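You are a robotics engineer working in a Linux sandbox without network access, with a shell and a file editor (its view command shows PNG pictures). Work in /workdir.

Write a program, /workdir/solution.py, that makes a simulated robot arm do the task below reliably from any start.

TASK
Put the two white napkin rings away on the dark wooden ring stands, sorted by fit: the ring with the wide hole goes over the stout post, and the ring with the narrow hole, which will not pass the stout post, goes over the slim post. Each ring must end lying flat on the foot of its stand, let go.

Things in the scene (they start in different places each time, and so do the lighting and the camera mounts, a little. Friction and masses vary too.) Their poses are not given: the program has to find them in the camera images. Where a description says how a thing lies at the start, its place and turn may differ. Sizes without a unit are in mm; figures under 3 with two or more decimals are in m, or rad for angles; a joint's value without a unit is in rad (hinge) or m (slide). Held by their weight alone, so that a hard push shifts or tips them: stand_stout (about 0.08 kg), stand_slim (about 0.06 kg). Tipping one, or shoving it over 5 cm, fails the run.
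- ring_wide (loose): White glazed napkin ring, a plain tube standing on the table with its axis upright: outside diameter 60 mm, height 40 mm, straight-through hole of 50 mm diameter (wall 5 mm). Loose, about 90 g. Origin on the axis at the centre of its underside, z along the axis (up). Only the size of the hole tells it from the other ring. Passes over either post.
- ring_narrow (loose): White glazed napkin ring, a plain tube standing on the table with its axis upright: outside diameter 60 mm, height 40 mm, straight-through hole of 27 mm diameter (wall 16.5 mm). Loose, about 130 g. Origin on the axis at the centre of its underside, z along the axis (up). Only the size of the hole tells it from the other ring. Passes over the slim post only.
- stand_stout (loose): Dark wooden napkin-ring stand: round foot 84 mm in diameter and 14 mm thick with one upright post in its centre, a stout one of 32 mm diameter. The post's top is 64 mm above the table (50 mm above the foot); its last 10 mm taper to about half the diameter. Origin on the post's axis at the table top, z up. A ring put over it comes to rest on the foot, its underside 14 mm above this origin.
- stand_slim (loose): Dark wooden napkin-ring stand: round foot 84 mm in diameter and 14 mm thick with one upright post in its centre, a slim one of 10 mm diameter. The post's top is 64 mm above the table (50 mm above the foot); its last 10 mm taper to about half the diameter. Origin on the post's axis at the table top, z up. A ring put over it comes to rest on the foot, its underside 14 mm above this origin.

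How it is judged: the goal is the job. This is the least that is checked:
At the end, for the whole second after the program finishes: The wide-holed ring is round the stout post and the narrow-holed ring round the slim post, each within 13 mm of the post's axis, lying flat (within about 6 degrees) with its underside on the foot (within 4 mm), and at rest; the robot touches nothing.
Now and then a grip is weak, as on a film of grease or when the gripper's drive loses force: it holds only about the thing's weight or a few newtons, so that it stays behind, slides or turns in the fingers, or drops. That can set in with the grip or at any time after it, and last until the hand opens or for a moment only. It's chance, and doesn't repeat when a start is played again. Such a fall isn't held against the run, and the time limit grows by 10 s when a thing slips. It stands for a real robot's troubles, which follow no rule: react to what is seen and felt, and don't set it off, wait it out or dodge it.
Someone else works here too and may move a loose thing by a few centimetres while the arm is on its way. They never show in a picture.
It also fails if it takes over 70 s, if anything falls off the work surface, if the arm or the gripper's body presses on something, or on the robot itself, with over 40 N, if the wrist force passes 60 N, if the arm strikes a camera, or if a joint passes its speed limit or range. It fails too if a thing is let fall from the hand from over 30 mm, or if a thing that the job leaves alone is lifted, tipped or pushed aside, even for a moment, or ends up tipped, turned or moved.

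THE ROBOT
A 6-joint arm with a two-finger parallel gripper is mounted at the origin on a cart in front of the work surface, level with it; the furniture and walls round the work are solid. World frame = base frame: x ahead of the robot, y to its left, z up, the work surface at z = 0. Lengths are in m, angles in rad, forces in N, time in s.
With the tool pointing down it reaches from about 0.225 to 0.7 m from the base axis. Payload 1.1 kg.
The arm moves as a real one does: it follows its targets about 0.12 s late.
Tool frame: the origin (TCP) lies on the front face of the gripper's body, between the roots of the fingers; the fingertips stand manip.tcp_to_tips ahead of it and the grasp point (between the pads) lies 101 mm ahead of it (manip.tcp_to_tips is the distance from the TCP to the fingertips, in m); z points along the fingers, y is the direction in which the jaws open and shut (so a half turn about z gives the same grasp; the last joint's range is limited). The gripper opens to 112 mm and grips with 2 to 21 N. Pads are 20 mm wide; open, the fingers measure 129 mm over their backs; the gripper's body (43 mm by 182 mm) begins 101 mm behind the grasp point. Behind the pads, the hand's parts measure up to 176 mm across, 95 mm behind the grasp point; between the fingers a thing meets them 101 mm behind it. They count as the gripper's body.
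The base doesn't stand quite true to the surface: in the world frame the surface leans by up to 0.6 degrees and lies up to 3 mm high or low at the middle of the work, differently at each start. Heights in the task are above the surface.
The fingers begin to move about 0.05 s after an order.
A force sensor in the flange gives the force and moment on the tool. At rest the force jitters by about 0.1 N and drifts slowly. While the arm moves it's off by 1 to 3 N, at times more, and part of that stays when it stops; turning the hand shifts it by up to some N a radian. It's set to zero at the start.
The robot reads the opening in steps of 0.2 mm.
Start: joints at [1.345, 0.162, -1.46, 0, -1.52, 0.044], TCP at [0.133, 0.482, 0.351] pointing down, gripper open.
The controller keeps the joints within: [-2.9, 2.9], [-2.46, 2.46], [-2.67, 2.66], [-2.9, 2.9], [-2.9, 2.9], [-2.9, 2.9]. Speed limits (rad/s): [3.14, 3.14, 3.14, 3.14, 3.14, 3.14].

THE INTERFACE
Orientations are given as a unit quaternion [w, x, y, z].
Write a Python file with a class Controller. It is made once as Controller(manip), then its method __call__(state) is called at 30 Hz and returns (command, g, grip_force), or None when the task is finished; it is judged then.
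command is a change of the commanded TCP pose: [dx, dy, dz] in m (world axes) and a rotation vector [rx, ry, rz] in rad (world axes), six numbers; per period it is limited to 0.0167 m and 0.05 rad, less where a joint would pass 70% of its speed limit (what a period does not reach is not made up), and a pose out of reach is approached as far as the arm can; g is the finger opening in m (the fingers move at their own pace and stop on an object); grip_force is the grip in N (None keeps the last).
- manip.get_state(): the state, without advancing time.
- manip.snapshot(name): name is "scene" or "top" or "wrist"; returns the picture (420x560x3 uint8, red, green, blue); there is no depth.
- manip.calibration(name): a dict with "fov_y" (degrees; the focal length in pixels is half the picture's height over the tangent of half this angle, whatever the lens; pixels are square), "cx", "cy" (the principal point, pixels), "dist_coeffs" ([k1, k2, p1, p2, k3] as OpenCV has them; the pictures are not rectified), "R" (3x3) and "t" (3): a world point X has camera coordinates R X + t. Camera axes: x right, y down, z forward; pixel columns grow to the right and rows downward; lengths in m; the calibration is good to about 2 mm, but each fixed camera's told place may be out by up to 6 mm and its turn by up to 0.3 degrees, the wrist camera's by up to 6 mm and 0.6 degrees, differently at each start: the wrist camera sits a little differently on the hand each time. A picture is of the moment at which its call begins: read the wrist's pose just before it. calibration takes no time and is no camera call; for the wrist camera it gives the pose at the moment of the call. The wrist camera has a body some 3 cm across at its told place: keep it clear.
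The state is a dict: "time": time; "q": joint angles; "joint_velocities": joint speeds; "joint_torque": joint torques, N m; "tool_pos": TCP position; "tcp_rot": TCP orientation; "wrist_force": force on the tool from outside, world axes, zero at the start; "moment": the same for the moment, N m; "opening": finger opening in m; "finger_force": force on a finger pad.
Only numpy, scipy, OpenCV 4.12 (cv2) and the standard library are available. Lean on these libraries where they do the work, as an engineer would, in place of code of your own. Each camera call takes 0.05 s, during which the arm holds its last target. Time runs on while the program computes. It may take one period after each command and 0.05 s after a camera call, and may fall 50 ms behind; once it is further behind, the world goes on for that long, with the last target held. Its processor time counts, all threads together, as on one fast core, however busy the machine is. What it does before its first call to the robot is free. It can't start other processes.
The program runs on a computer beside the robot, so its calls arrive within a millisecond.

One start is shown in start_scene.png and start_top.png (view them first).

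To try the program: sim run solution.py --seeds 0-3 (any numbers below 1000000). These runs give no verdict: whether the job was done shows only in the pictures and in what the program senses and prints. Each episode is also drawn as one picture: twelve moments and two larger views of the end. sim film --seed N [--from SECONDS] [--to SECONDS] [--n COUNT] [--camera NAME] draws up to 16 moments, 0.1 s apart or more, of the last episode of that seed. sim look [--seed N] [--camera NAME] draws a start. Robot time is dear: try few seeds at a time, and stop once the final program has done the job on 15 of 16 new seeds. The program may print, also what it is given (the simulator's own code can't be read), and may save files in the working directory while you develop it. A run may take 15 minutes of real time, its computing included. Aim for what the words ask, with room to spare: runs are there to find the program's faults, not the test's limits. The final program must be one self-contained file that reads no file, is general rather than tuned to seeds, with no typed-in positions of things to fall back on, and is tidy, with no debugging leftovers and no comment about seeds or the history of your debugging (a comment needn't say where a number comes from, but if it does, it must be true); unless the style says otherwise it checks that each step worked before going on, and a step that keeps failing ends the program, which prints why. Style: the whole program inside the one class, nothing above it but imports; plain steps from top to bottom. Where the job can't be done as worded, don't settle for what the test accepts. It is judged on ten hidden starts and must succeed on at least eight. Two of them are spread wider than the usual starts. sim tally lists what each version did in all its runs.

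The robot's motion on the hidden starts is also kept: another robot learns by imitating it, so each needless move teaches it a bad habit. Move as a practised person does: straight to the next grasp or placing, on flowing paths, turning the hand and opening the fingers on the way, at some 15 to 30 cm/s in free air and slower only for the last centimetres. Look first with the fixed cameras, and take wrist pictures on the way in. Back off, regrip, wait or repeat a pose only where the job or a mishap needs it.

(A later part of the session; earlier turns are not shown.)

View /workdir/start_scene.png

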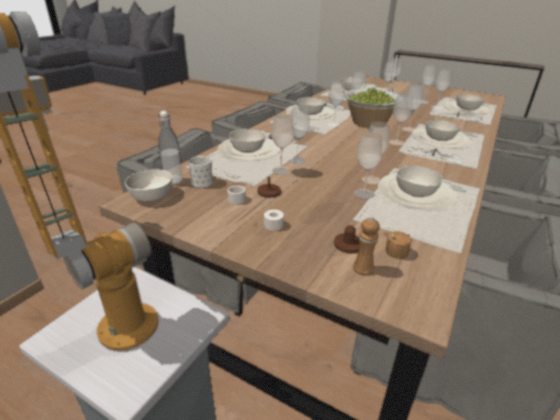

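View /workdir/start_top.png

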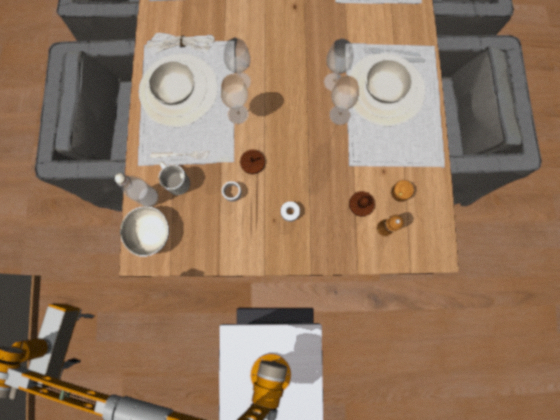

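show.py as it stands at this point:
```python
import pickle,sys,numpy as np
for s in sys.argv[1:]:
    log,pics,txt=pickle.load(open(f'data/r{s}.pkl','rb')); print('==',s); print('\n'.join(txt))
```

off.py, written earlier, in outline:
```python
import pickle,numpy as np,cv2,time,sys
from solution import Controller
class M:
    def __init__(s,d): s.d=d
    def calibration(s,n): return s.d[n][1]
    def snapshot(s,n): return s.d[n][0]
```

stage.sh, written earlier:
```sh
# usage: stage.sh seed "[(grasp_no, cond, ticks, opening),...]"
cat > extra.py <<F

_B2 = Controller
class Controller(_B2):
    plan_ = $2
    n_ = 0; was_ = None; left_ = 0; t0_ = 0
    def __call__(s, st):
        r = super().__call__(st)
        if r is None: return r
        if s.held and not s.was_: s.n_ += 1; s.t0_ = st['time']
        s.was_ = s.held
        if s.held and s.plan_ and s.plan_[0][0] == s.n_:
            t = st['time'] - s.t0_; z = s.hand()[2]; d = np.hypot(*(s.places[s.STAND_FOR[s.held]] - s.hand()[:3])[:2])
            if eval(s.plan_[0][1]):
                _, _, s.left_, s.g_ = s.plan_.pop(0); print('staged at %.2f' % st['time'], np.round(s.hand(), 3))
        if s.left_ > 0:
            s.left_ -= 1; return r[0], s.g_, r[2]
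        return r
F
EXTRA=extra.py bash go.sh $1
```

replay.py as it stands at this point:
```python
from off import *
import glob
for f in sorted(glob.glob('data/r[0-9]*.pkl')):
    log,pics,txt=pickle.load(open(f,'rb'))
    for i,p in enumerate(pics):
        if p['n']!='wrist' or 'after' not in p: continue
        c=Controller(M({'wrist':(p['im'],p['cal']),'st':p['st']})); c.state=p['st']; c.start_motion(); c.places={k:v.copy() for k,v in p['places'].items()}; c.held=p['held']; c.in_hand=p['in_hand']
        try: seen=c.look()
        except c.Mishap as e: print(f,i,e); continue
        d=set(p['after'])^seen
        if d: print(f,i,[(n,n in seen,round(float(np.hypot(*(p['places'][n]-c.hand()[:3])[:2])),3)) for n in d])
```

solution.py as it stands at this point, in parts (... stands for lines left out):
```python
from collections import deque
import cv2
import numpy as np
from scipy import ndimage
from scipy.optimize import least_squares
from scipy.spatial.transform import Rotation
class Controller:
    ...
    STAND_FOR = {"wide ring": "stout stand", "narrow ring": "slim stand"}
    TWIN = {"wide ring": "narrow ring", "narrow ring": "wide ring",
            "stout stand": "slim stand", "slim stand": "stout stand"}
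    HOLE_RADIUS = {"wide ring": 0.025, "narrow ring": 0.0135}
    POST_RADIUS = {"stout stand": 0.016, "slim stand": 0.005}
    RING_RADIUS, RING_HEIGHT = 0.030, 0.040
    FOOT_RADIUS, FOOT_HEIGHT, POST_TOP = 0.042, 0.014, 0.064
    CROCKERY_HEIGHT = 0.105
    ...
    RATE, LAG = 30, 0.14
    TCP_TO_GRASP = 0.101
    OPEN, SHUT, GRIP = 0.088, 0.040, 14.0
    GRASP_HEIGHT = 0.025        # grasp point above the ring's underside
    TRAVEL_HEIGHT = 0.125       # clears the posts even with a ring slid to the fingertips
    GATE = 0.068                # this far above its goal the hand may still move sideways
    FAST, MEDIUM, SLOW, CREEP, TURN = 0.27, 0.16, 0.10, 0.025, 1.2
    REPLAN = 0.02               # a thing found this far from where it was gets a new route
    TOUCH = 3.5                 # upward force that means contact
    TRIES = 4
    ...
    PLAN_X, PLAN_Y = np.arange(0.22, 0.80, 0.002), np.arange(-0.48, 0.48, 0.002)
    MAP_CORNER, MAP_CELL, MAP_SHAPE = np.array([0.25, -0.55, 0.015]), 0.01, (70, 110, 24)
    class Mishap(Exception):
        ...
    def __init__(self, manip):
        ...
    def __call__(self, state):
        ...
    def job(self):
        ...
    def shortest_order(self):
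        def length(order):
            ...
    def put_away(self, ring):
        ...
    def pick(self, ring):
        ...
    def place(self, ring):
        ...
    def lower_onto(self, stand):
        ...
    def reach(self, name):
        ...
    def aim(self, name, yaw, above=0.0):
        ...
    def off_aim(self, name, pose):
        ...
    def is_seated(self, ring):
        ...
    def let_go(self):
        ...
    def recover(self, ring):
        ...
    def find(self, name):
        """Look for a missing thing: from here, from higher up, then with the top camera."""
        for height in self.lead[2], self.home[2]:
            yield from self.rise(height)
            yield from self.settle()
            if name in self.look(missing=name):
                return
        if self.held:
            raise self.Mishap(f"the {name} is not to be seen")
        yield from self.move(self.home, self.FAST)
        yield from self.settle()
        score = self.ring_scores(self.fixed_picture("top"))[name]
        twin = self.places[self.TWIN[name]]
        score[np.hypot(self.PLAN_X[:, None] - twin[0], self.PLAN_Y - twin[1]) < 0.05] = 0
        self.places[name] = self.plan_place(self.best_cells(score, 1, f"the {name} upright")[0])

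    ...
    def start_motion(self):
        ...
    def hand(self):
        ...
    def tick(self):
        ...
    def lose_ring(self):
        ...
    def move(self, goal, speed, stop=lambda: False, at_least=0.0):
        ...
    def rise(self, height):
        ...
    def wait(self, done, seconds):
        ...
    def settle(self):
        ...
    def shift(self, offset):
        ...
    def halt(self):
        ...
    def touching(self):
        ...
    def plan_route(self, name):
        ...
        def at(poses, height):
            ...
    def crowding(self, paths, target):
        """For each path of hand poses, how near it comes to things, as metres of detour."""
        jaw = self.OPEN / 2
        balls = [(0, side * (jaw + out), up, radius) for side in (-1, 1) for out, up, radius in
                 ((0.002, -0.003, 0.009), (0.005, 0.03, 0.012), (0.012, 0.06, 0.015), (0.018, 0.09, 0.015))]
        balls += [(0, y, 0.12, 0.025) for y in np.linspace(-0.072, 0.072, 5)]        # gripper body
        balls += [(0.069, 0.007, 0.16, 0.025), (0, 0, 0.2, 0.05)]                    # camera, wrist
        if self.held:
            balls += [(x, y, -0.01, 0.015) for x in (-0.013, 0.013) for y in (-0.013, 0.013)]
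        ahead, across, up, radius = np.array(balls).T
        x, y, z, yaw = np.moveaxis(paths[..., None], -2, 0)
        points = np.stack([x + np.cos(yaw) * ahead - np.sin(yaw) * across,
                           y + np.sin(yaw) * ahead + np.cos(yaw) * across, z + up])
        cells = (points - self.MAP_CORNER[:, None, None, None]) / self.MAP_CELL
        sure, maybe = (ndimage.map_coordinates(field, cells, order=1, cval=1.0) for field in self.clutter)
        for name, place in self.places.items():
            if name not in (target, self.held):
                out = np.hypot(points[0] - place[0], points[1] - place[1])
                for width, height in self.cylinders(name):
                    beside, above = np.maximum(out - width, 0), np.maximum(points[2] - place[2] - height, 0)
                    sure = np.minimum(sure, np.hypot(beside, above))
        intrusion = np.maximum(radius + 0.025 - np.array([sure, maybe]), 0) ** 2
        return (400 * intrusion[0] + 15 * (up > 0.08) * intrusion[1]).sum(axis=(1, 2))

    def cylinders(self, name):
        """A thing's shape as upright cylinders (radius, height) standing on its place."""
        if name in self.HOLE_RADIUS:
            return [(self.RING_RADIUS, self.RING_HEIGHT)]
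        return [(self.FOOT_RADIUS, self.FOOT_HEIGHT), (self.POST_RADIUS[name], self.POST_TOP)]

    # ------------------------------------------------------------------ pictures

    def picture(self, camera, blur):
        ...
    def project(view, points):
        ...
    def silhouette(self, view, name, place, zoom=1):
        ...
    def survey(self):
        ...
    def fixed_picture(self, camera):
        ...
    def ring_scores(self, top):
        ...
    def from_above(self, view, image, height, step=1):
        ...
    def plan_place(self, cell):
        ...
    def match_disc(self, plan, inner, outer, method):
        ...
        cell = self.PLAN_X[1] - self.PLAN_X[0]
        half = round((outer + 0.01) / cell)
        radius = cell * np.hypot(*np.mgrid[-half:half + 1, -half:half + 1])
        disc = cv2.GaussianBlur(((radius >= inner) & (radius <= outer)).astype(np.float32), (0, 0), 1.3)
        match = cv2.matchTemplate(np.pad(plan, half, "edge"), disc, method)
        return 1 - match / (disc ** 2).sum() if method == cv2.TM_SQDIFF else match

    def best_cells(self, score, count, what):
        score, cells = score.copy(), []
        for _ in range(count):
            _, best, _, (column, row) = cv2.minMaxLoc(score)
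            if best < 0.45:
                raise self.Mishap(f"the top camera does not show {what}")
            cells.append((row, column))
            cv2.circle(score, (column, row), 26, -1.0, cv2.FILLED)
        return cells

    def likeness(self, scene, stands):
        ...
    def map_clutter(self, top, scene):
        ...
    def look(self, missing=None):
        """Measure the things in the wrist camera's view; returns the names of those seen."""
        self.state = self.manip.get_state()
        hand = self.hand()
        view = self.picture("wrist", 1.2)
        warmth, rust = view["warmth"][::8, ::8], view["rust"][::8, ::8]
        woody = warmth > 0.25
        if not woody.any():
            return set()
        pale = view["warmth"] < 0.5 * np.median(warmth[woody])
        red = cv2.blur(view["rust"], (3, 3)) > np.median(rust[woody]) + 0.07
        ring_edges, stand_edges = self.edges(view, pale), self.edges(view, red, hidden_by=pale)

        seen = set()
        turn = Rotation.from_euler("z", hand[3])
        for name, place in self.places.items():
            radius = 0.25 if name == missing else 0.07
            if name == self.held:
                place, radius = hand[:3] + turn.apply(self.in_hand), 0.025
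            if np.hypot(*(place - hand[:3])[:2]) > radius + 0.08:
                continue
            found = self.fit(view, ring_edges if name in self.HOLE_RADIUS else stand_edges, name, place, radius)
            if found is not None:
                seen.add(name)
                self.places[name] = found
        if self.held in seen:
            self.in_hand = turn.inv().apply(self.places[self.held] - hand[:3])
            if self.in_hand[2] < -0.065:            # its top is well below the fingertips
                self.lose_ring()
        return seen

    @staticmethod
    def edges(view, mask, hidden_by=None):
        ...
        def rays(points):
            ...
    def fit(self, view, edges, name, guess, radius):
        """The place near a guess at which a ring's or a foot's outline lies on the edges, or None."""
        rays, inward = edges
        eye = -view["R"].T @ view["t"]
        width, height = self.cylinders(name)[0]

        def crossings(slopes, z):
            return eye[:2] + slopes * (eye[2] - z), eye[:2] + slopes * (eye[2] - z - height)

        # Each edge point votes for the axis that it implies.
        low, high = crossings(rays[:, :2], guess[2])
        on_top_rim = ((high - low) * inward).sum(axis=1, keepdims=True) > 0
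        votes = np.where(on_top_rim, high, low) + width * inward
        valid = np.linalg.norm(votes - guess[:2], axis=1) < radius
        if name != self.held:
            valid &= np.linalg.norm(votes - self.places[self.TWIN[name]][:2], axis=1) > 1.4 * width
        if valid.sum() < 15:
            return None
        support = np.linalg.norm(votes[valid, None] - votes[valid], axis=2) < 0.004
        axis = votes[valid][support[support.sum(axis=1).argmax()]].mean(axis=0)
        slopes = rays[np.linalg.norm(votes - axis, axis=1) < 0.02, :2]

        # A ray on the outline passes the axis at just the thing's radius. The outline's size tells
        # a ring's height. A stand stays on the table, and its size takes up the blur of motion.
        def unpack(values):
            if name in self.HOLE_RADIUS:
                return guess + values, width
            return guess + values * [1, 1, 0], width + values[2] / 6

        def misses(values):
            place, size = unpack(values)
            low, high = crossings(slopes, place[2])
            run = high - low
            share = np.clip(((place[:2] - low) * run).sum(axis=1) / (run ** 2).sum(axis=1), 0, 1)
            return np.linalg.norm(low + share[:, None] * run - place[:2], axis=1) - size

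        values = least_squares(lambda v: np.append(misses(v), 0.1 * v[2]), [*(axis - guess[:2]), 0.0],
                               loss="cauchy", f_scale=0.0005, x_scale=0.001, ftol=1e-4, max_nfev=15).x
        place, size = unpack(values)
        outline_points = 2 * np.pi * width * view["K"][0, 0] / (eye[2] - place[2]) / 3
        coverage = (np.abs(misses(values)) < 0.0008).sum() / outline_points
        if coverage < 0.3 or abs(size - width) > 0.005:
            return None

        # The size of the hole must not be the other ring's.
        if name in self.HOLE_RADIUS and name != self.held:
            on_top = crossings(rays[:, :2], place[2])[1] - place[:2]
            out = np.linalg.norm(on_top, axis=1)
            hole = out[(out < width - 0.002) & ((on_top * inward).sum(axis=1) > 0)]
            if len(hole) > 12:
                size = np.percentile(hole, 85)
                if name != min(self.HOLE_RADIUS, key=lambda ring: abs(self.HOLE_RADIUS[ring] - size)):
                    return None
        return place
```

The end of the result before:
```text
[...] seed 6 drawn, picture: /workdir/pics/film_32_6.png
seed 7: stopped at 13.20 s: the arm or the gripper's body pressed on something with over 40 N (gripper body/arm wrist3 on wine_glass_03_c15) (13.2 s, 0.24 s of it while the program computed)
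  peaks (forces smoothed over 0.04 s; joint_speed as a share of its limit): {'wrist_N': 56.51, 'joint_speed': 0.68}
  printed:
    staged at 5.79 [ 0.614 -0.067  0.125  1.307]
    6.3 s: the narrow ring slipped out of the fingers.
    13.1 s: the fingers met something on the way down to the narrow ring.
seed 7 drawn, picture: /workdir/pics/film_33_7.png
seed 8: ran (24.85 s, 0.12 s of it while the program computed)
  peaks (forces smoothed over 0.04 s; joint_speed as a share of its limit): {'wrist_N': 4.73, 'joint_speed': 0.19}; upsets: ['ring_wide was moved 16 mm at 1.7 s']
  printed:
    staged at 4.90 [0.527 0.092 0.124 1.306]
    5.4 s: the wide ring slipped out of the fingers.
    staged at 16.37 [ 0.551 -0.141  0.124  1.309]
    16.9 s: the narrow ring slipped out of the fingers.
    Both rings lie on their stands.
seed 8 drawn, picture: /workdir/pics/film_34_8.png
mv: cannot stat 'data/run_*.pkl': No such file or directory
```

```bash
cd /workdir; ls data/r[678].pkl; python3 show.py 6 | tail -32; sim film --seed 7 --from 5.7 --to 13.2 --n 16 --camera top; sim film --seed 6 --from 15.1 --to 20 --n 12 --camera scene
```

View /workdir/pics/film_32_6.png

View /workdir/pics/film_33_7.png

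```text
data/r6.pkl
data/r8.pkl
16.55    stout stand [ 563.2 -254.9    3. ]
16.55 look 20 hand [ 560.5 -236.7  122.  1301.6] in_hand None cpu 36
16.55 route wide ring [[0.561, -0.238, 0.125, 1.304], [0.57, -0.194, 0.125, 1.304], [0.579, -0.15, 0.125, 1.304]] cpu 8
17.03    narrow ring None
17.03    wide ring None
17.03    stout stand [ 563.3 -255.4    3. ]
17.03 look 21 hand [ 570.4 -209.2  127.2 1296.5] in_hand None cpu 43
17.35    wide ring None
17.35    stout stand [ 563.6 -256.1    3. ]
17.35 look 22 hand [ 577.6 -161.9  123.4 1297.9] in_hand None cpu 43
17.77    wide ring [ 578.  -161.2   -0.5]
17.77    stout stand [ 563.7 -257.2    3. ]
17.77 look 23 hand [ 579.1 -149.6   96.7 1302.3] in_hand None cpu 56
18.15    wide ring None
18.15    stout stand [ 563.6 -256.8    3. ]
18.15 look 24 hand [ 579.5 -154.    91.5 1303.4] in_hand None cpu 40
18.15 halt [ 579.5 -154.    91.5 1303.4] F 0.2
18.15 route wide ring [[0.579, -0.154, 0.125, 1.304], [0.579, -0.158, 0.125, 1.304], [0.578, -0.161, 0.125, 1.304]] cpu 12
18.37    wide ring None
18.37    stout stand [ 563.7 -256.9    3. ]
18.37 look 25 hand [ 576.9 -158.7   87.3 1292.3] in_hand None cpu 37
18.68    wide ring None
18.68    stout stand [ 563.6 -256.5    3. ]
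18.68 look 26 hand [ 579.6 -154.9  111.1 1303.3] in_hand None cpu 29
19.13    wide ring None
19.13    stout stand [ 563.7 -256.3    3. ]
19.13 look 27 hand [ 577.2 -162.1   95.4 1298.9] in_hand None cpu 50
20.25    wide ring None
20.25    stout stand [ 563.3 -256.     3. ]
20.25 look 28 hand [ 577.6 -160.4  244.  1302.2] in_hand None cpu 49
23.75 look 30 hand [ 131.1  480.5  245.8 1300.7] in_hand None cpu 47
23.80 look 31 hand [ 131.1  480.6  245.6 1300.5] in_hand None cpu 30
picture: /workdir/pics/part_0_7.png
picture: /workdir/pics/part_1_6.png
```

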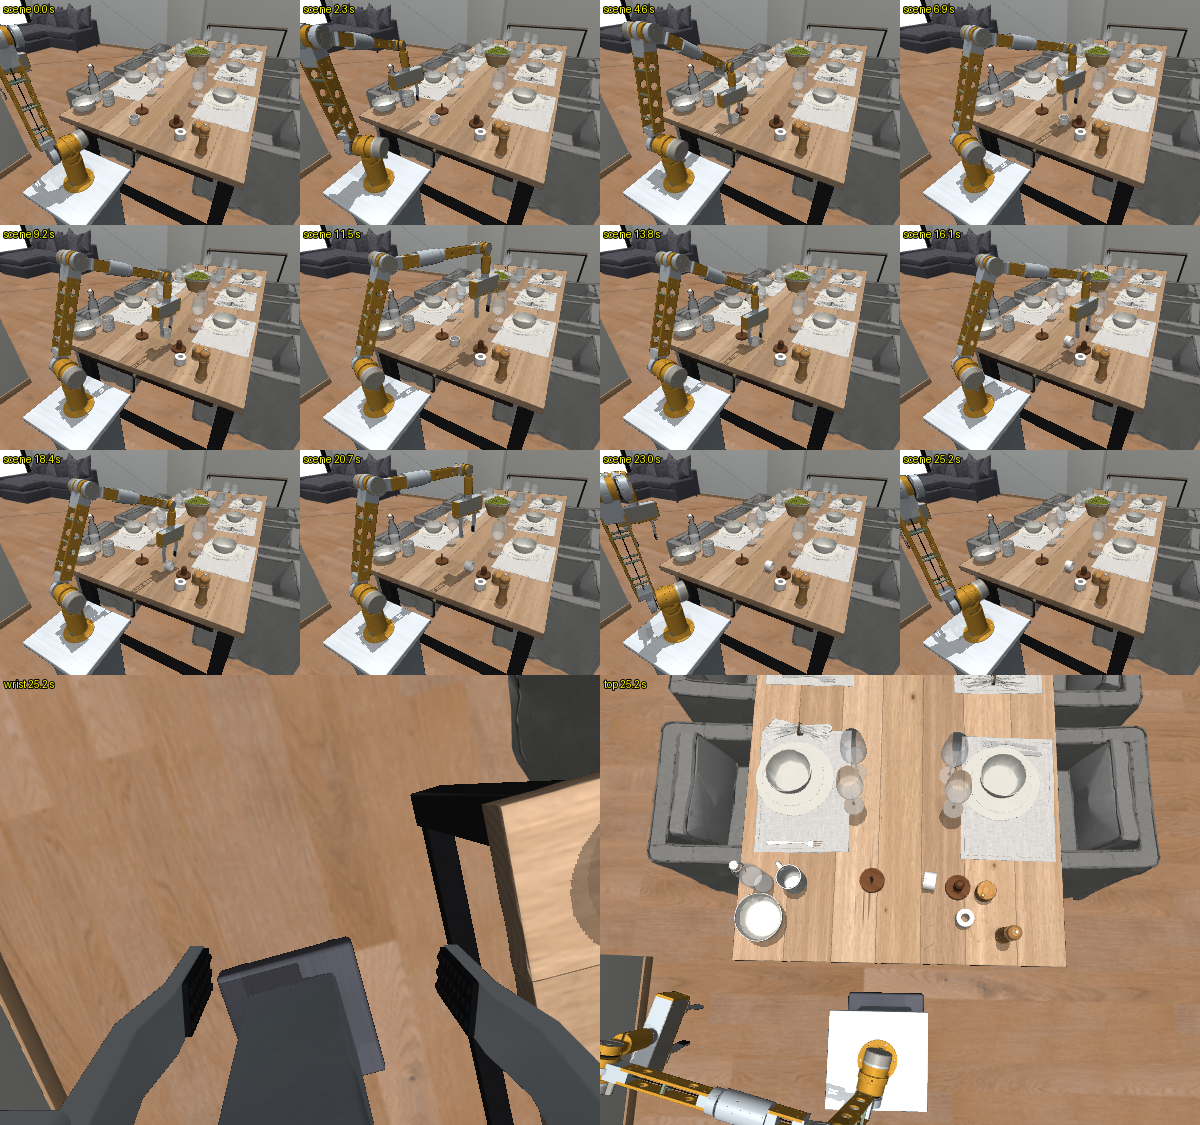

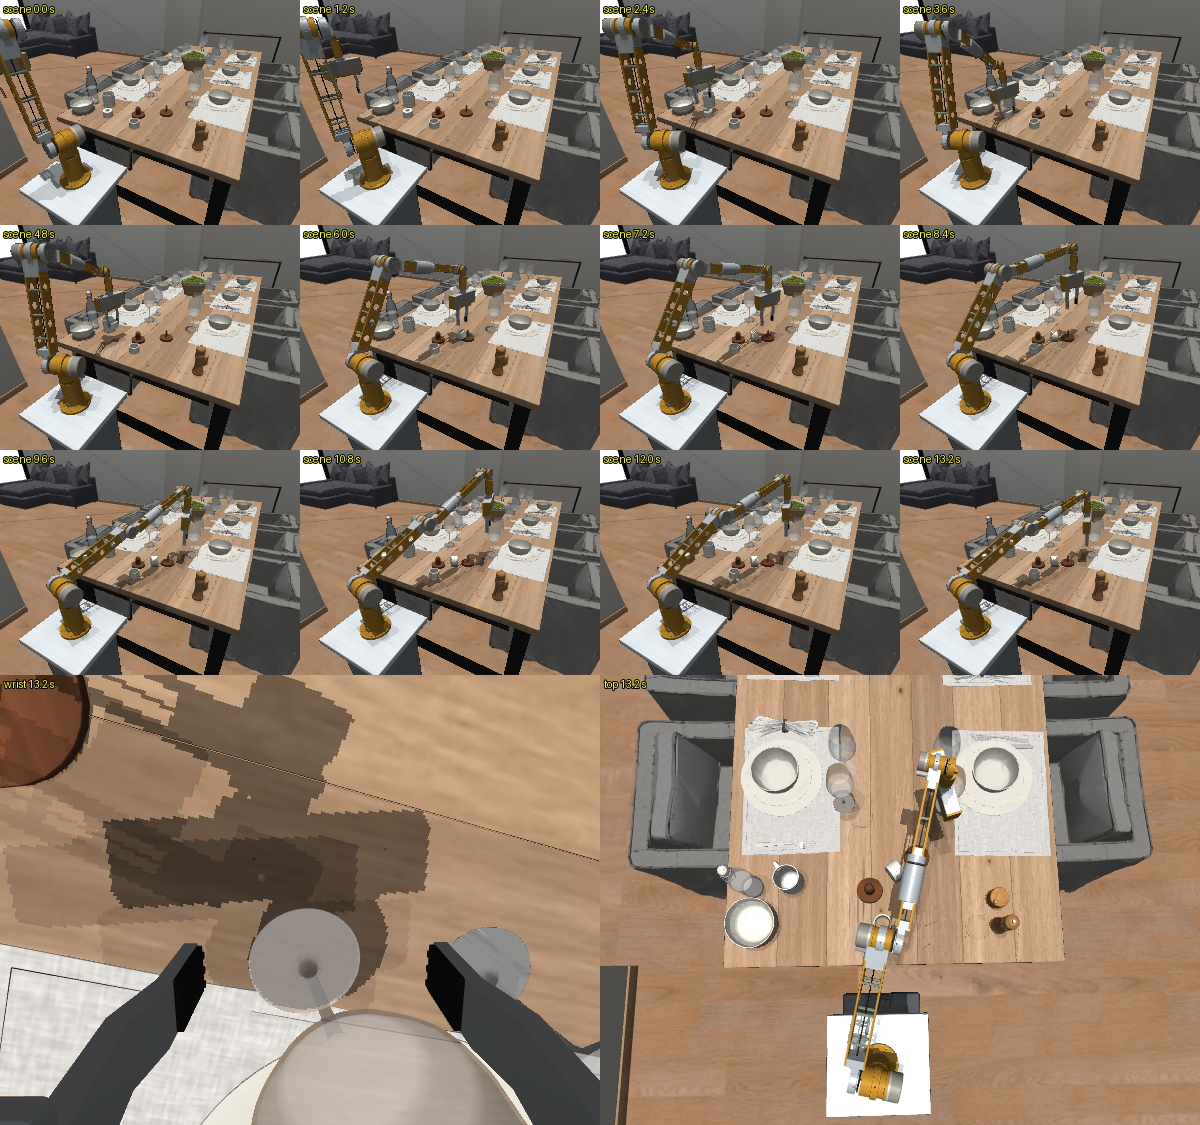

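```bash
cd /workdir; python3 - <<'E'
s=open('solution.py').read()
def rep(a,b):
    global s
    assert s.count(a)==1,(s.count(a),a)
    s=s.replace(a,b)
def between(a,b,new):
    global s
    i=s.index(a); j=s.index(b,i); s=s[:i]+new+s[j:]
between("        for name, place in self.places.items():\n            radius = 0.25","        if self.held in seen",'''        for name, place in self.places.items():
            radius = 0.25 if name == missing else 0.07
            if name == self.held:
                place, radius = hand[:3] + turn.apply(self.in_hand), 0.025
            if np.hypot(*(place - hand[:3])[:2]) > radius + 0.08:
                continue
            is_ring = name in self.HOLE_RADIUS
            found = self.fit(view, ring_edges if is_ring else stand_edges, name, place, radius)
            if found is None:
                continue
            # A hole of another size is another thing, and a missing ring has to show its hole.
            if is_ring and name != self.held:
                hole = self.hole_radius(view, ring_edges, found)
                if name == missing if hole is None else abs(hole - self.HOLE_RADIUS[name]) > 0.0057:
                    continue
            seen.add(name)
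            self.places[name] = found
''')
rep('''                if name == missing if hole is None else abs(hole - self.HOLE_RADIUS[name]) > 0.0057:
                    continue
''','''                if hole is None and name == missing:
                    continue
                if hole is not None and abs(hole - self.HOLE_RADIUS[name]) > 0.0057:
                    continue
''')
s=s[:s.index("        if coverage < 0.3 or")]+'''        return place if coverage > 0.3 and abs(size - width) < 0.005 else None

    def hole_radius(self, view, edges, place):
        """The radius of the hole in the top of a ring at a place, or None if no hole shows."""
        rays, inward = edges
        eye = -view["R"].T @ view["t"]
        on_top = eye[:2] + rays[:, :2] * (eye[2] - place[2] - self.RING_HEIGHT) - place[:2]
        out = np.linalg.norm(on_top, axis=1)
        rim = out[(out < self.RING_RADIUS - 0.002) & ((on_top * inward).sum(axis=1) > 0)]
        return np.percentile(rim, 85) if len(rim) > 10 else None
'''
rep('best_cells(score, 1, f"the {name} upright")','best_cells(score, 1, f"the {name} upright", 0.65)')
rep("def best_cells(self, score, count, what):\n","def best_cells(self, score, count, what, least=0.45):\n")
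rep("if best < 0.45:","if best < least:")
open('solution.py','w').write(s)
E
cat > replay2.py <<'E'
from off import *
import glob,collections
C=collections.Counter()
for f in sorted(glob.glob('data/r[0-9]*.pkl')):
    log,pics,txt=pickle.load(open(f,'rb'))
    for i,p in enumerate(pics):
        if p['n']!='wrist' or 'after' not in p or p['held']: continue
        for n in ('wide ring','narrow ring'):
            # truth-ish: ring seen close by; pretend it is missing, and pretend its twin is missing instead
            if n not in p['after']: continue
            for asked in (n,Controller.TWIN[n]):
                c=Controller(M({'wrist':(p['im'],p['cal']),'st':p['st']})); c.state=p['st']; c.start_motion(); c.places={k:v.copy() for k,v in p['places'].items()}
                if np.hypot(*(p['after'][n]-c.hand()[:3])[:2])>.08: continue
                c.places[n]=c.places[Controller.TWIN[n]]=np.array([2.,2,0]); c.places[asked]=np.append(c.hand()[:2],0)
                ok=asked in c.look(missing=asked) and np.hypot(*(c.places[asked]-p['after'][n])[:2])<.02
                C[n,'asked for itself' if asked==n else 'asked for twin',bool(ok)]+=1
for k in sorted(C): print(k,C[k])
E
python3 replay2.py
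bash stage.sh 7 "[(1,'d<0.07 and t>.7',7,.063),(3,'d<0.09 and t>.7',7,.063)]"; cat solution.py
```

```text
('narrow ring', 'asked for itself', False) 2
('narrow ring', 'asked for itself', True) 82
('narrow ring', 'asked for twin', False) 83
('narrow ring', 'asked for twin', True) 1
('wide ring', 'asked for itself', False) 9
('wide ring', 'asked for itself', True) 91
('wide ring', 'asked for twin', False) 100
seed 7: stopped at 70.00 s: out of time (70.0 s, 0.22 s of it while the program computed)
  peaks (forces smoothed over 0.04 s; joint_speed as a share of its limit): {'wrist_N': 2.65, 'joint_speed': 0.26}
  printed:
    staged at 5.77 [ 0.614 -0.067  0.125  1.307]
    6.3 s: the narrow ring slipped out of the fingers.
    59.0 s: could not line up with the narrow ring.
seed 7 drawn, picture: /workdir/pics/film_35_7.png
from collections import deque

import cv2
import numpy as np
from scipy import ndimage
from scipy.optimize import least_squares
from scipy.spatial.transform import Rotation


class Controller:
    """Puts each napkin ring over the post that fits it.

    The fixed cameras find the rings, the stands and the clutter round them. The wrist camera
    corrects the aim on the way in, and sees the held ring and its stand in the same picture,
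    so that its own mounting error cancels. A hand pose is [x, y, z, yaw] of the grasp point,
    fingers down; a thing's place is the middle of its underside.
    """

    # The things (m).
    STAND_FOR = {"wide ring": "stout stand", "narrow ring": "slim stand"}
    TWIN = {"wide ring": "narrow ring", "narrow ring": "wide ring",
            "stout stand": "slim stand", "slim stand": "stout stand"}
    HOLE_RADIUS = {"wide ring": 0.025, "narrow ring": 0.0135}
    POST_RADIUS = {"stout stand": 0.016, "slim stand": 0.005}
    RING_RADIUS, RING_HEIGHT = 0.030, 0.040
    FOOT_RADIUS, FOOT_HEIGHT, POST_TOP = 0.042, 0.014, 0.064
    CROCKERY_HEIGHT = 0.105

    # The hand and its motion (m, rad, s, N).
    RATE, LAG = 30, 0.14
    TCP_TO_GRASP = 0.101
    OPEN, SHUT, GRIP = 0.088, 0.040, 14.0
    GRASP_HEIGHT = 0.025        # grasp point above the ring's underside
    TRAVEL_HEIGHT = 0.125       # clears the posts even with a ring slid to the fingertips
    GATE = 0.068                # this far above its goal the hand may still move sideways
    FAST, MEDIUM, SLOW, CREEP, TURN = 0.27, 0.16, 0.10, 0.025, 1.2
    REPLAN = 0.02               # a thing found this far from where it was gets a new route
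    TOUCH = 3.5                 # upward force that means contact
    TRIES = 4

    # The part of the table that is searched, and the space in which clutter is mapped.
    PLAN_X, PLAN_Y = np.arange(0.22, 0.80, 0.002), np.arange(-0.48, 0.48, 0.002)
    MAP_CORNER, MAP_CELL, MAP_SHAPE = np.array([0.25, -0.55, 0.015]), 0.01, (70, 110, 24)

    class Mishap(Exception):
        """A step did not work; the message says how."""

    def __init__(self, manip):
        self.manip = manip
        self.state = None
        self.places = {}
        self.held = None            # name of the ring in the hand
        self.in_hand = None         # its place from the grasp point, in axes that turn with the yaw
        self.level = None           # the table's height as the wrist camera measures it
        self.opening = self.OPEN
        self.steps = self.job()

    def __call__(self, state):
        self.state = state
        return next(self.steps, None)

    # ------------------------------------------------------------------ the job

    def job(self):
        self.start_motion()
        try:
            self.survey()
            for ring in self.shortest_order():
                yield from self.put_away(ring)
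            print("Both rings lie on their stands.")
        except self.Mishap as mishap:
            print(f"Giving up: {mishap}.")
        yield from self.settle()

    def shortest_order(self):
        def length(order):
            stops = [self.places[name] for ring in order for name in (ring, self.STAND_FOR[ring])]
            return np.linalg.norm(np.diff([self.lead[:3], *stops], axis=0), axis=1).sum()

        rings = list(self.STAND_FOR)
        return min(rings, rings[::-1], key=length)

    def put_away(self, ring):
        for _ in range(self.TRIES):
            try:
                yield from self.pick(ring)
                yield from self.place(ring)
                return
            except self.Mishap as mishap:
                if self.held:
                    raise
                print(f"{self.state['time']:.1f} s: {mishap}.")
            yield from self.recover(ring)
            if self.is_seated(ring):
                return
        raise self.Mishap(f"the {ring} is not on its stand after {self.TRIES} tries")

    def pick(self, ring):
        """Come down round the ring and grip it."""
        yield from self.reach(ring)
        goal = self.aim(ring, self.lead[3])
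        yield from self.move(goal, self.SLOW, self.touching)
        yield from self.wait(lambda: self.touching() or self.hand()[2] < goal[2] + 0.004, 0.8)
        if self.touching():
            self.halt()
            raise self.Mishap(f"the fingers met something on the way down to the {ring}")

        self.opening = self.SHUT
        firm = yield from self.wait(lambda: self.state["finger_force"] > self.GRIP / 2, 0.7)
        if not firm or abs(self.state["opening"] - 2 * self.RING_RADIUS) > 0.006:
            raise self.Mishap(f"no firm grip on the {ring}")
        self.held = ring
        self.in_hand = np.array([0.0, 0.0, -self.GRASP_HEIGHT])
        if self.level is None:
            self.level = self.places[ring][2]
            for stand in self.POST_RADIUS:
                self.places[stand][2] = self.level

    def place(self, ring):
        """Carry the ring over its post, lower it until the foot bears it, let go and check."""
        stand = self.STAND_FOR[ring]
        for _ in range(self.TRIES):
            yield from self.reach(stand)
            if (yield from self.lower_onto(stand)):
                break
            print(f"{self.state['time']:.1f} s: the {ring} was stopped above the foot.")
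        else:
            raise self.Mishap(f"the {ring} will not go over the post")

        yield from self.let_go()
        self.places[ring] = self.places[stand] + [0, 0, self.FOOT_HEIGHT]
        yield from self.rise(self.TRAVEL_HEIGHT)
        if ring not in self.look() or not self.is_seated(ring):
            raise self.Mishap(f"the {ring} is not seen lying on its stand")

    def lower_onto(self, stand):
        """Lower the held ring until it touches; returns whether it is down on the foot."""
        goal = self.aim(stand, self.lead[3])
        touched = yield from self.move(goal + [0, 0, 0.009, 0], self.SLOW, self.touching)
        if not touched:
            touched = yield from self.move(goal - [0, 0, 0.007, 0], self.CREEP, self.touching)
        if not touched:
            yield from self.wait(self.touching, 0.4)
        self.halt()
        if self.hand()[2] - goal[2] > 0.015:        # early: the ring may have slid down in the fingers
            self.look()
            goal = self.aim(stand, self.lead[3])
        return self.hand()[2] - goal[2] < 0.018

    def reach(self, name):
        """Travel to a thing and start down onto it, following it if it has been moved."""
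        for _ in range(self.TRIES + 2):
            up, via, over = self.plan_route(name)
            yaw = over[3]
            near = over + (via - over) * 0.045 / max(np.linalg.norm((via - over)[:3]), 0.045)
            for pose in up, via, near:
                yield from self.move(pose, self.FAST)
            yield from self.move(over, self.MEDIUM)

            # First picture, from the last of the way across.
            self.look()
            if self.off_aim(name, over) > self.REPLAN:
                continue
            yield from self.move(self.aim(name, yaw, self.GATE), self.MEDIUM, at_least=0.25)

            # Second picture, from nearly above: the hand goes no lower unless it shows the thing.
            if name not in self.look():
                yield from self.find(name)
            if self.off_aim(name, over) > self.REPLAN or self.lead[2] > over[2] + 0.03:
                continue
            yield from self.move(self.aim(name, yaw, self.GATE), self.MEDIUM)
            self.rest_force = np.median(self.forces)
            yield from self.move(self.aim(name, yaw, self.GATE - 0.025), self.SLOW)

            # Last picture, while the hand can still stop short.
            if name in self.look() and self.off_aim(name, self.lead) < 0.007:
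                self.shift((self.aim(name, yaw) - self.lead) * [1, 1, 0, 0])
                return
            self.halt()
        raise self.Mishap(f"could not line up with the {name}")

    def aim(self, name, yaw, above=0.0):
        """The hand pose that grasps a ring, or that sets the held ring down on a stand."""
        if self.held:
            offset = [0, 0, self.FOOT_HEIGHT] - Rotation.from_euler("z", yaw).apply(self.in_hand)
        else:
            offset = [0, 0, self.GRASP_HEIGHT]
        return np.append(self.places[name] + offset + [0, 0, above], yaw)

    def off_aim(self, name, pose):
        return np.linalg.norm((self.aim(name, pose[3]) - pose)[:2])

    def is_seated(self, ring):
        gap = self.places[ring] - self.places[self.STAND_FOR[ring]]
        return np.hypot(*gap[:2]) < 0.013 and gap[2] < self.FOOT_HEIGHT + 0.015

    def let_go(self):
        self.held, self.opening = None, self.OPEN
        if not (yield from self.wait(lambda: self.state["opening"] > 0.066, 1.0)):
            raise self.Mishap("the fingers do not open")

    def recover(self, ring):
        """Free the hand after a mishap and find out where the ring is now."""
        yield from self.let_go()
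        yield from self.rise(self.TRAVEL_HEIGHT)
        yield from self.find(ring)

    def find(self, name):
        """Look for a missing thing: from here, from higher up, then with the top camera."""
        for height in self.lead[2], self.home[2]:
            yield from self.rise(height)
            yield from self.settle()
            if name in self.look(missing=name):
                return
        if self.held:
            raise self.Mishap(f"the {name} is not to be seen")
        yield from self.move(self.home, self.FAST)
        yield from self.settle()
        score = self.ring_scores(self.fixed_picture("top"))[name]
        twin = self.places[self.TWIN[name]]
        score[np.hypot(self.PLAN_X[:, None] - twin[0], self.PLAN_Y - twin[1]) < 0.05] = 0
        self.places[name] = self.plan_place(self.best_cells(score, 1, f"the {name} upright", 0.65)[0])

    # ------------------------------------------------------------------ motion

    def start_motion(self):
        """The hand follows a running mean of a leading pose, which rounds every corner."""
        self.home = self.hand()
        self.lead, self.sent = self.home.copy(), self.home.copy()
        self.window = np.hanning(15)[1:-1] / np.hanning(15).sum()
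        self.trail = deque([self.lead] * len(self.window), maxlen=len(self.window))
        self.orders = deque([(self.state["time"], *self.sent[:3])], maxlen=10)
        self.droop = np.zeros(4)
        self.forces = deque([0.0], maxlen=9)
        self.rest_force = 0.0

    def hand(self):
        """The measured hand pose, its yaw counted within half a turn of the arm's direction."""
        axes = Rotation.from_quat(self.state["tcp_rot"], scalar_first=True).as_matrix()
        base = self.state["q"][0]
        yaw = base + (np.arctan2(axes[1, 0], axes[0, 0]) - base + np.pi) % (2 * np.pi) - np.pi
        return np.append(self.state["tool_pos"] + self.TCP_TO_GRASP * axes[:, 2], yaw)

    def tick(self):
        """Send one period's command, learn the arm's steady error, and watch the grip."""
        self.trail.append(self.lead)
        step = self.window @ np.array(self.trail) - self.droop - self.sent
        step /= max(1, np.linalg.norm(step[:3]) / 0.016, abs(step[3]) / 0.048)      # the limits of a period
        self.sent = self.sent + step
        self.orders.append((self.state["time"], *self.sent[:3]))
        yield np.array([*step[:3], 0, 0, step[3]]), self.opening, self.GRIP

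        self.forces.append(self.state["wrist_force"][2])
        times, *track = np.array(self.orders).T
        due = np.array([np.interp(self.state["time"] - self.LAG, times, axis) for axis in track])
        calm = np.exp(-(np.ptp(track, axis=1) / 0.015) ** 2)
        self.droop[:3] += 0.04 * calm * (self.hand()[:3] - due - self.droop[:3])
        if self.held and self.state["opening"] < 0.05:
            self.lose_ring()

    def lose_ring(self):
        """The ring has left the hand: brake, and expect it on the table below."""
        ring, self.held = self.held, None
        self.places[ring] = np.append(self.hand()[:2], 0.0)
        self.lead = self.sent + self.droop
        self.trail.extend([self.lead] * len(self.trail))
        raise self.Mishap(f"the {ring} slipped out of the fingers")

    def move(self, goal, speed, stop=lambda: False, at_least=0.0):
        """Lead the hand straight to a pose; returns whether `stop` cut the move short."""
        gap = goal - self.lead
        seconds = max(np.linalg.norm(gap[:3]) / speed, abs(gap[3]) / self.TURN, at_least)
        for pose in np.linspace(self.lead, goal, round(seconds * self.RATE) + 1)[1:]:
            self.lead = pose
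            yield from self.tick()
            if stop():
                return True
        self.lead = goal
        return False

    def rise(self, height):
        yield from self.move(self.lead + [0, 0, max(0, height - self.lead[2]), 0], self.FAST)

    def wait(self, done, seconds):
        """Let the motion run out until `done` holds; returns whether it did in time."""
        for _ in range(round(seconds * self.RATE)):
            if done():
                return True
            yield from self.tick()
        return done()

    def settle(self):
        yield from self.wait(lambda: np.abs(self.hand() - self.lead)[:3].max() < 0.003, 0.8)

    def shift(self, offset):
        """Move the whole motion over by a few millimetres, without the running mean's delay."""
        self.lead = self.lead + offset
        self.trail.extend([pose + offset for pose in self.trail])

    def halt(self):
        """Drop what is left of the motion and stay where the hand is."""
        self.lead = np.append(self.hand()[:3], self.sent[3])
        self.trail.extend([self.lead] * len(self.trail))

    def touching(self):
        return self.state["wrist_force"][2] - self.rest_force > self.TOUCH

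    # ------------------------------------------------------------------ keeping clear

    def plan_route(self, name):
        """Poses up, across and to above a thing: the shortest way and turn that keep clear."""
        start, place = self.lead, self.places[name]
        bearing = np.arctan2(place[1], place[0])
        yaws = start[3] + np.radians(np.arange(-180, 181, 15))
        yaws = yaws[np.abs(yaws - bearing) < 2.3]
< truncated lines 330-378 >
...     """A thing's shape as upright cylinders (radius, height) standing on its place."""
        if name in self.HOLE_RADIUS:
            return [(self.RING_RADIUS, self.RING_HEIGHT)]
        return [(self.FOOT_RADIUS, self.FOOT_HEIGHT), (self.POST_RADIUS[name], self.POST_TOP)]

    # ------------------------------------------------------------------ pictures

    def picture(self, camera, blur):
        """Take a picture; returns its calibration and its colour as ratios, which shadows leave alone."""
        calibration = self.manip.calibration(camera)
        image = self.manip.snapshot(camera)
        focal = image.shape[0] / 2 / np.tan(np.radians(calibration["fov_y"]) / 2)
        red, green, blue = cv2.split(cv2.log(cv2.GaussianBlur(image.astype(np.float32), (0, 0), blur) + 2))
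        return {"R": np.asarray(calibration["R"]), "t": np.asarray(calibration["t"]),
                "K": np.array([[focal, 0, calibration["cx"]], [0, focal, calibration["cy"]], [0, 0, 1]]),
                "lens": np.asarray(calibration["dist_coeffs"], float),
                "light": green,
                "warmth": red - blue,                           # low on white and grey things
                "yellow": green - blue,
                "rust": red - green - (green - blue) / 2}       # high on the stands

    @staticmethod
    def project(view, points):
        """Pixels of world points (radial distortion only; far faster than cv2.projectPoints)."""
        seen = points @ view["R"].T + view["t"]
        flat = seen[..., :2] / seen[..., 2:]
        squared = flat[..., :1] ** 2 + flat[..., 1:] ** 2
        k1, k2, _, _, k3 = view["lens"]
        flat *= 1 + squared * (k1 + squared * (k2 + squared * k3))
        return (flat * view["K"][0, 0] + view["K"][:2, 2]).astype(np.float32)

    def silhouette(self, view, name, place, zoom=1):
        """A thing's outline drawn as an image of the view, `zoom` times the size."""
        image = np.zeros(np.multiply(view["light"].shape, zoom), np.uint8)
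        angles = np.linspace(0, 2 * np.pi, 24)
        for radius, height in self.cylinders(name):
            rims = [(radius * np.cos(a), radius * np.sin(a), z) for a in angles for z in (0, height)]
            outline = cv2.convexHull(self.project(view, place + np.array(rims)))
            cv2.fillConvexPoly(image, np.round(outline * zoom).astype(np.int32), 255)
        return image

    # ------------------------------------------------------------------ the fixed cameras

    def survey(self):
        """Find the rings and the stands, tell them apart, and map the clutter."""
        top, scene = self.fixed_picture("top"), self.fixed_picture("scene")

        scores = self.ring_scores(top)
        wide, narrow = scores["wide ring"], scores["narrow ring"]
        rings = self.best_cells(np.maximum(narrow, wide), 2, "two upright rings")
        rings.sort(key=lambda cell: wide[cell] - narrow[cell])
        self.places["narrow ring"], self.places["wide ring"] = map(self.plan_place, rings)

        red = self.from_above(top, top["red"], self.FOOT_HEIGHT)
        strength = np.minimum(cv2.blur(red, (25, 25)) / 0.06, 1)
        roundness = self.match_disc(red, 0, self.FOOT_RADIUS, cv2.TM_CCOEFF_NORMED)
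        feet = self.best_cells(strength * roundness, 2, "two stands")
        guesses = [dict(zip(self.POST_RADIUS, map(self.plan_place, order))) for order in (feet, feet[::-1])]
        self.places.update(max(guesses, key=lambda stands: self.likeness(scene, stands)))

        self.map_clutter(top, scene)

    def fixed_picture(self, camera):
        """A fixed camera's picture, with maps of how each pixel differs from the table's wood."""
        view = self.picture(camera, 0.7)
        wood = {key: np.median(self.from_above(view, view[key], 0.0, 4)[15:50, 35:85])
                for key in ("light", "warmth", "yellow", "rust")}
        warmth, yellow = view["warmth"] / wood["warmth"], view["yellow"] / wood["yellow"]
        view["pale"] = np.clip((0.85 - warmth) / 0.5, 0, 1)
        view["red"] = np.maximum(view["rust"] - wood["rust"], 0)
        view["dark"] = np.maximum(wood["light"] - view["light"], 0)
        view["orange"] = (yellow > 1.3) & (yellow > warmth)
        return view

    def ring_scores(self, top):
        """How well each ring, a little thickened by blur, fits each cell of the table's plan."""
        pale = self.from_above(top, top["pale"], 0.03)
        return {ring: self.match_disc(pale, 0.88 * hole, self.RING_RADIUS + 0.002, cv2.TM_SQDIFF)
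                for ring, hole in self.HOLE_RADIUS.items()}

    def from_above(self, view, image, height, step=1):
        """The image as a plan of the level plane at a height."""
        grid = np.dstack(np.broadcast_arrays(self.PLAN_X[::step, None], self.PLAN_Y[::step], height))
        return cv2.remap(image, self.project(view, grid), None, cv2.INTER_LINEAR)

    def plan_place(self, cell):
        return np.array([self.PLAN_X[cell[0]], self.PLAN_Y[cell[1]], 0.0])

    def match_disc(self, plan, inner, outer, method):
        """How well a holed disc on a bare ground fits each cell of a plan (1 is perfect)."""
        cell = self.PLAN_X[1] - self.PLAN_X[0]
        half = round((outer + 0.01) / cell)
        radius = cell * np.hypot(*np.mgrid[-half:half + 1, -half:half + 1])
        disc = cv2.GaussianBlur(((radius >= inner) & (radius <= outer)).astype(np.float32), (0, 0), 1.3)
        match = cv2.matchTemplate(np.pad(plan, half, "edge"), disc, method)
        return 1 - match / (disc ** 2).sum() if method == cv2.TM_SQDIFF else match

    def best_cells(self, score, count, what, least=0.45):
        score, cells = score.copy(), []
        for _ in range(count):
            _, best, _, (column, row) = cv2.minMaxLoc(score)
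            if best < least:
                raise self.Mishap(f"the top camera does not show {what}")
            cells.append((row, column))
            cv2.circle(score, (column, row), 26, -1.0, cv2.FILLED)
        return cells

    def likeness(self, scene, stands):
        """How well the stands, drawn at these places, match the slanting view, where the posts show."""
        drawn = np.maximum(*(self.silhouette(scene, name, place, 3) for name, place in stands.items()))
        cover = cv2.resize(drawn, None, fx=1 / 3, fy=1 / 3, interpolation=cv2.INTER_AREA) / np.float32(255)
        cover = cv2.GaussianBlur(cover, (0, 0), 1.2)
        drawn = cover / (2 - cover)             # in a blurred pixel the brighter table outweighs the stand
        total = 0.0
        for place in stands.values():
            u, v = np.round(self.project(scene, place + [0, 0, 0.025])).astype(int)
            patch, around = np.s_[v - 20:v + 20, u - 20:u + 20], np.s_[v - 29:v + 29, u - 29:u + 29]
            total += sum(cv2.matchTemplate(scene[key][around], drawn[patch], cv2.TM_CCOEFF_NORMED)
                         for key in ("red", "dark")).max()
        return total

    def map_clutter(self, top, scene):
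        """Distances to the space that neither camera sees as bare wood.

        Pale things merge with the mats and chairs behind them, so above the height of
        crockery their space is only suspect, and is kept in a map of its own.
        """
        cells = np.moveaxis(np.indices(self.MAP_SHAPE, np.float32), 0, -1)
        points = self.MAP_CORNER + self.MAP_CELL * cells
        known = np.max([self.silhouette(top, name, place) for name, place in self.places.items()], axis=0)
        unknown = cv2.dilate(known, np.ones((5, 5))) == 0
        covered = []
        for view, keep, slack in (top, unknown, 2), (scene, True, 7):
            masks = np.dstack([(view["pale"] > 0.45) & keep, view["orange"] & keep]).astype(np.uint8)
            masks = cv2.morphologyEx(masks, cv2.MORPH_OPEN, np.ones((3, 3)))
            masks = cv2.morphologyEx(masks, cv2.MORPH_CLOSE, np.ones((5, 5)))
            pixels = self.project(view, points).reshape(self.MAP_SHAPE[0], -1, 2)
            masks = cv2.remap(cv2.dilate(masks, np.ones((slack, slack))), pixels, None, cv2.INTER_NEAREST)
            covered.append(masks.reshape(*self.MAP_SHAPE, 2) > 0)
        pale = np.logical_and.accumulate(covered[0][..., 0] & covered[1].any(axis=-1), axis=2)
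        orange = covered[0][..., 1] & covered[1][..., 1]
        low = points[..., 2] < self.CROCKERY_HEIGHT
        self.clutter = [ndimage.distance_transform_edt(~space, self.MAP_CELL)
                        for space in (orange | pale & low, pale & ~low)]

    # ------------------------------------------------------------------ the wrist camera

    def look(self, missing=None):
        """Measure the things in the wrist camera's view; returns the names of those seen."""
        self.state = self.manip.get_state()
        hand = self.hand()
        view = self.picture("wrist", 1.2)
        warmth, rust = view["warmth"][::8, ::8], view["rust"][::8, ::8]
        woody = warmth > 0.25
        if not woody.any():
            return set()
        pale = view["warmth"] < 0.5 * np.median(warmth[woody])
        red = cv2.blur(view["rust"], (3, 3)) > np.median(rust[woody]) + 0.07
        ring_edges, stand_edges = self.edges(view, pale), self.edges(view, red, hidden_by=pale)

        seen = set()
        turn = Rotation.from_euler("z", hand[3])
        for name, place in self.places.items():
            radius = 0.25 if name == missing else 0.07
            if name == self.held:
                place, radius = hand[:3] + turn.apply(self.in_hand), 0.025
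            if np.hypot(*(place - hand[:3])[:2]) > radius + 0.08:
                continue
            is_ring = name in self.HOLE_RADIUS
            found = self.fit(view, ring_edges if is_ring else stand_edges, name, place, radius)
            if found is None:
                continue
            # A hole of another size is another thing, and a missing ring has to show its hole.
            if is_ring and name != self.held:
                hole = self.hole_radius(view, ring_edges, found)
                if hole is None and name == missing:
                    continue
                if hole is not None and abs(hole - self.HOLE_RADIUS[name]) > 0.0057:
                    continue
            seen.add(name)
            self.places[name] = found
        if self.held in seen:
            self.in_hand = turn.inv().apply(self.places[self.held] - hand[:3])
            if self.in_hand[2] < -0.065:            # its top is well below the fingertips
                self.lose_ring()
        return seen

    @staticmethod
    def edges(view, mask, hidden_by=None):
        """Rays through a mask's outline, scaled to fall by 1, and their level inward normals."""
        mask = cv2.medianBlur(mask.astype(np.uint8), 5)
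        contours = cv2.findContours(mask, cv2.RETR_LIST, cv2.CHAIN_APPROX_NONE)[0]
        contours = [contour[:, 0].astype(float) for contour in contours if len(contour) > 40]
        if not contours:
            return np.empty((0, 3)), np.empty((0, 2))
        pixels = np.concatenate([contour[::3] for contour in contours])
        along = np.concatenate([(np.roll(c, -4, axis=0) - np.roll(c, 4, axis=0))[::3] for c in contours])
        along /= np.maximum(np.linalg.norm(along, axis=1, keepdims=True), 1e-6)
        outward = along[:, ::-1] * [-1, 1]
        keep = ((pixels > 5) & (pixels < np.array(mask.shape[::-1]) - 6)).all(axis=1)
        if hidden_by is not None:
            u, v = np.round(pixels + 5 * outward)[keep].astype(int).T
            keep[keep] = ~hidden_by[v, u]
        if not keep.any():
            return np.empty((0, 3)), np.empty((0, 2))

        def rays(points):
            flat = cv2.undistortPoints(points[keep, None], view["K"], view["lens"])[:, 0]
            directions = np.column_stack([flat, np.ones(len(flat))]) @ view["R"]
            return directions / -directions[:, 2:]

        on_edge = rays(pixels + 0.5 * outward)
        tangent = (rays(pixels + 0.5 * outward + along) - on_edge)[:, :2]
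        tangent /= np.maximum(np.linalg.norm(tangent, axis=1, keepdims=True), 1e-9)
        return on_edge, tangent[:, ::-1] * [-1, 1]

    def fit(self, view, edges, name, guess, radius):
        """The place near a guess at which a ring's or a foot's outline lies on the edges, or None."""
        rays, inward = edges
        eye = -view["R"].T @ view["t"]
        width, height = self.cylinders(name)[0]

        def crossings(slopes, z):
            return eye[:2] + slopes * (eye[2] - z), eye[:2] + slopes * (eye[2] - z - height)

        # Each edge point votes for the axis that it implies.
        low, high = crossings(rays[:, :2], guess[2])
        on_top_rim = ((high - low) * inward).sum(axis=1, keepdims=True) > 0
        votes = np.where(on_top_rim, high, low) + width * inward
        valid = np.linalg.norm(votes - guess[:2], axis=1) < radius
        if name != self.held:
            valid &= np.linalg.norm(votes - self.places[self.TWIN[name]][:2], axis=1) > 1.4 * width
        if valid.sum() < 15:
            return None
        support = np.linalg.norm(votes[valid, None] - votes[valid], axis=2) < 0.004
        axis = votes[valid][support[support.sum(axis=1).argmax()]].mean(axis=0)
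        slopes = rays[np.linalg.norm(votes - axis, axis=1) < 0.02, :2]

        # A ray on the outline passes the axis at just the thing's radius. The outline's size tells
        # a ring's height. A stand stays on the table, and its size takes up the blur of motion.
        def unpack(values):
            if name in self.HOLE_RADIUS:
                return guess + values, width
            return guess + values * [1, 1, 0], width + values[2] / 6

        def misses(values):
            place, size = unpack(values)
            low, high = crossings(slopes, place[2])
            run = high - low
            share = np.clip(((place[:2] - low) * run).sum(axis=1) / (run ** 2).sum(axis=1), 0, 1)
            return np.linalg.norm(low + share[:, None] * run - place[:2], axis=1) - size

        values = least_squares(lambda v: np.append(misses(v), 0.1 * v[2]), [*(axis - guess[:2]), 0.0],
                               loss="cauchy", f_scale=0.0005, x_scale=0.001, ftol=1e-4, max_nfev=15).x
        place, size = unpack(values)
        outline_points = 2 * np.pi * width * view["K"][0, 0] / (eye[2] - place[2]) / 3
        coverage = (np.abs(misses(values)) < 0.0008).sum() / outline_points
        return place if coverage > 0.3 and abs(size - width) < 0.005 else None

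    def hole_radius(self, view, edges, place):
        """The radius of the hole in the top of a ring at a place, or None if no hole shows."""
        rays, inward = edges
        eye = -view["R"].T @ view["t"]
        on_top = eye[:2] + rays[:, :2] * (eye[2] - place[2] - self.RING_HEIGHT) - place[:2]
        out = np.linalg.norm(on_top, axis=1)
        rim = out[(out < self.RING_RADIUS - 0.002) & ((on_top * inward).sum(axis=1) > 0)]
        return np.percentile(rim, 85) if len(rim) > 10 else None
mv: cannot stat 'data/run_*.pkl': No such file or directory
```

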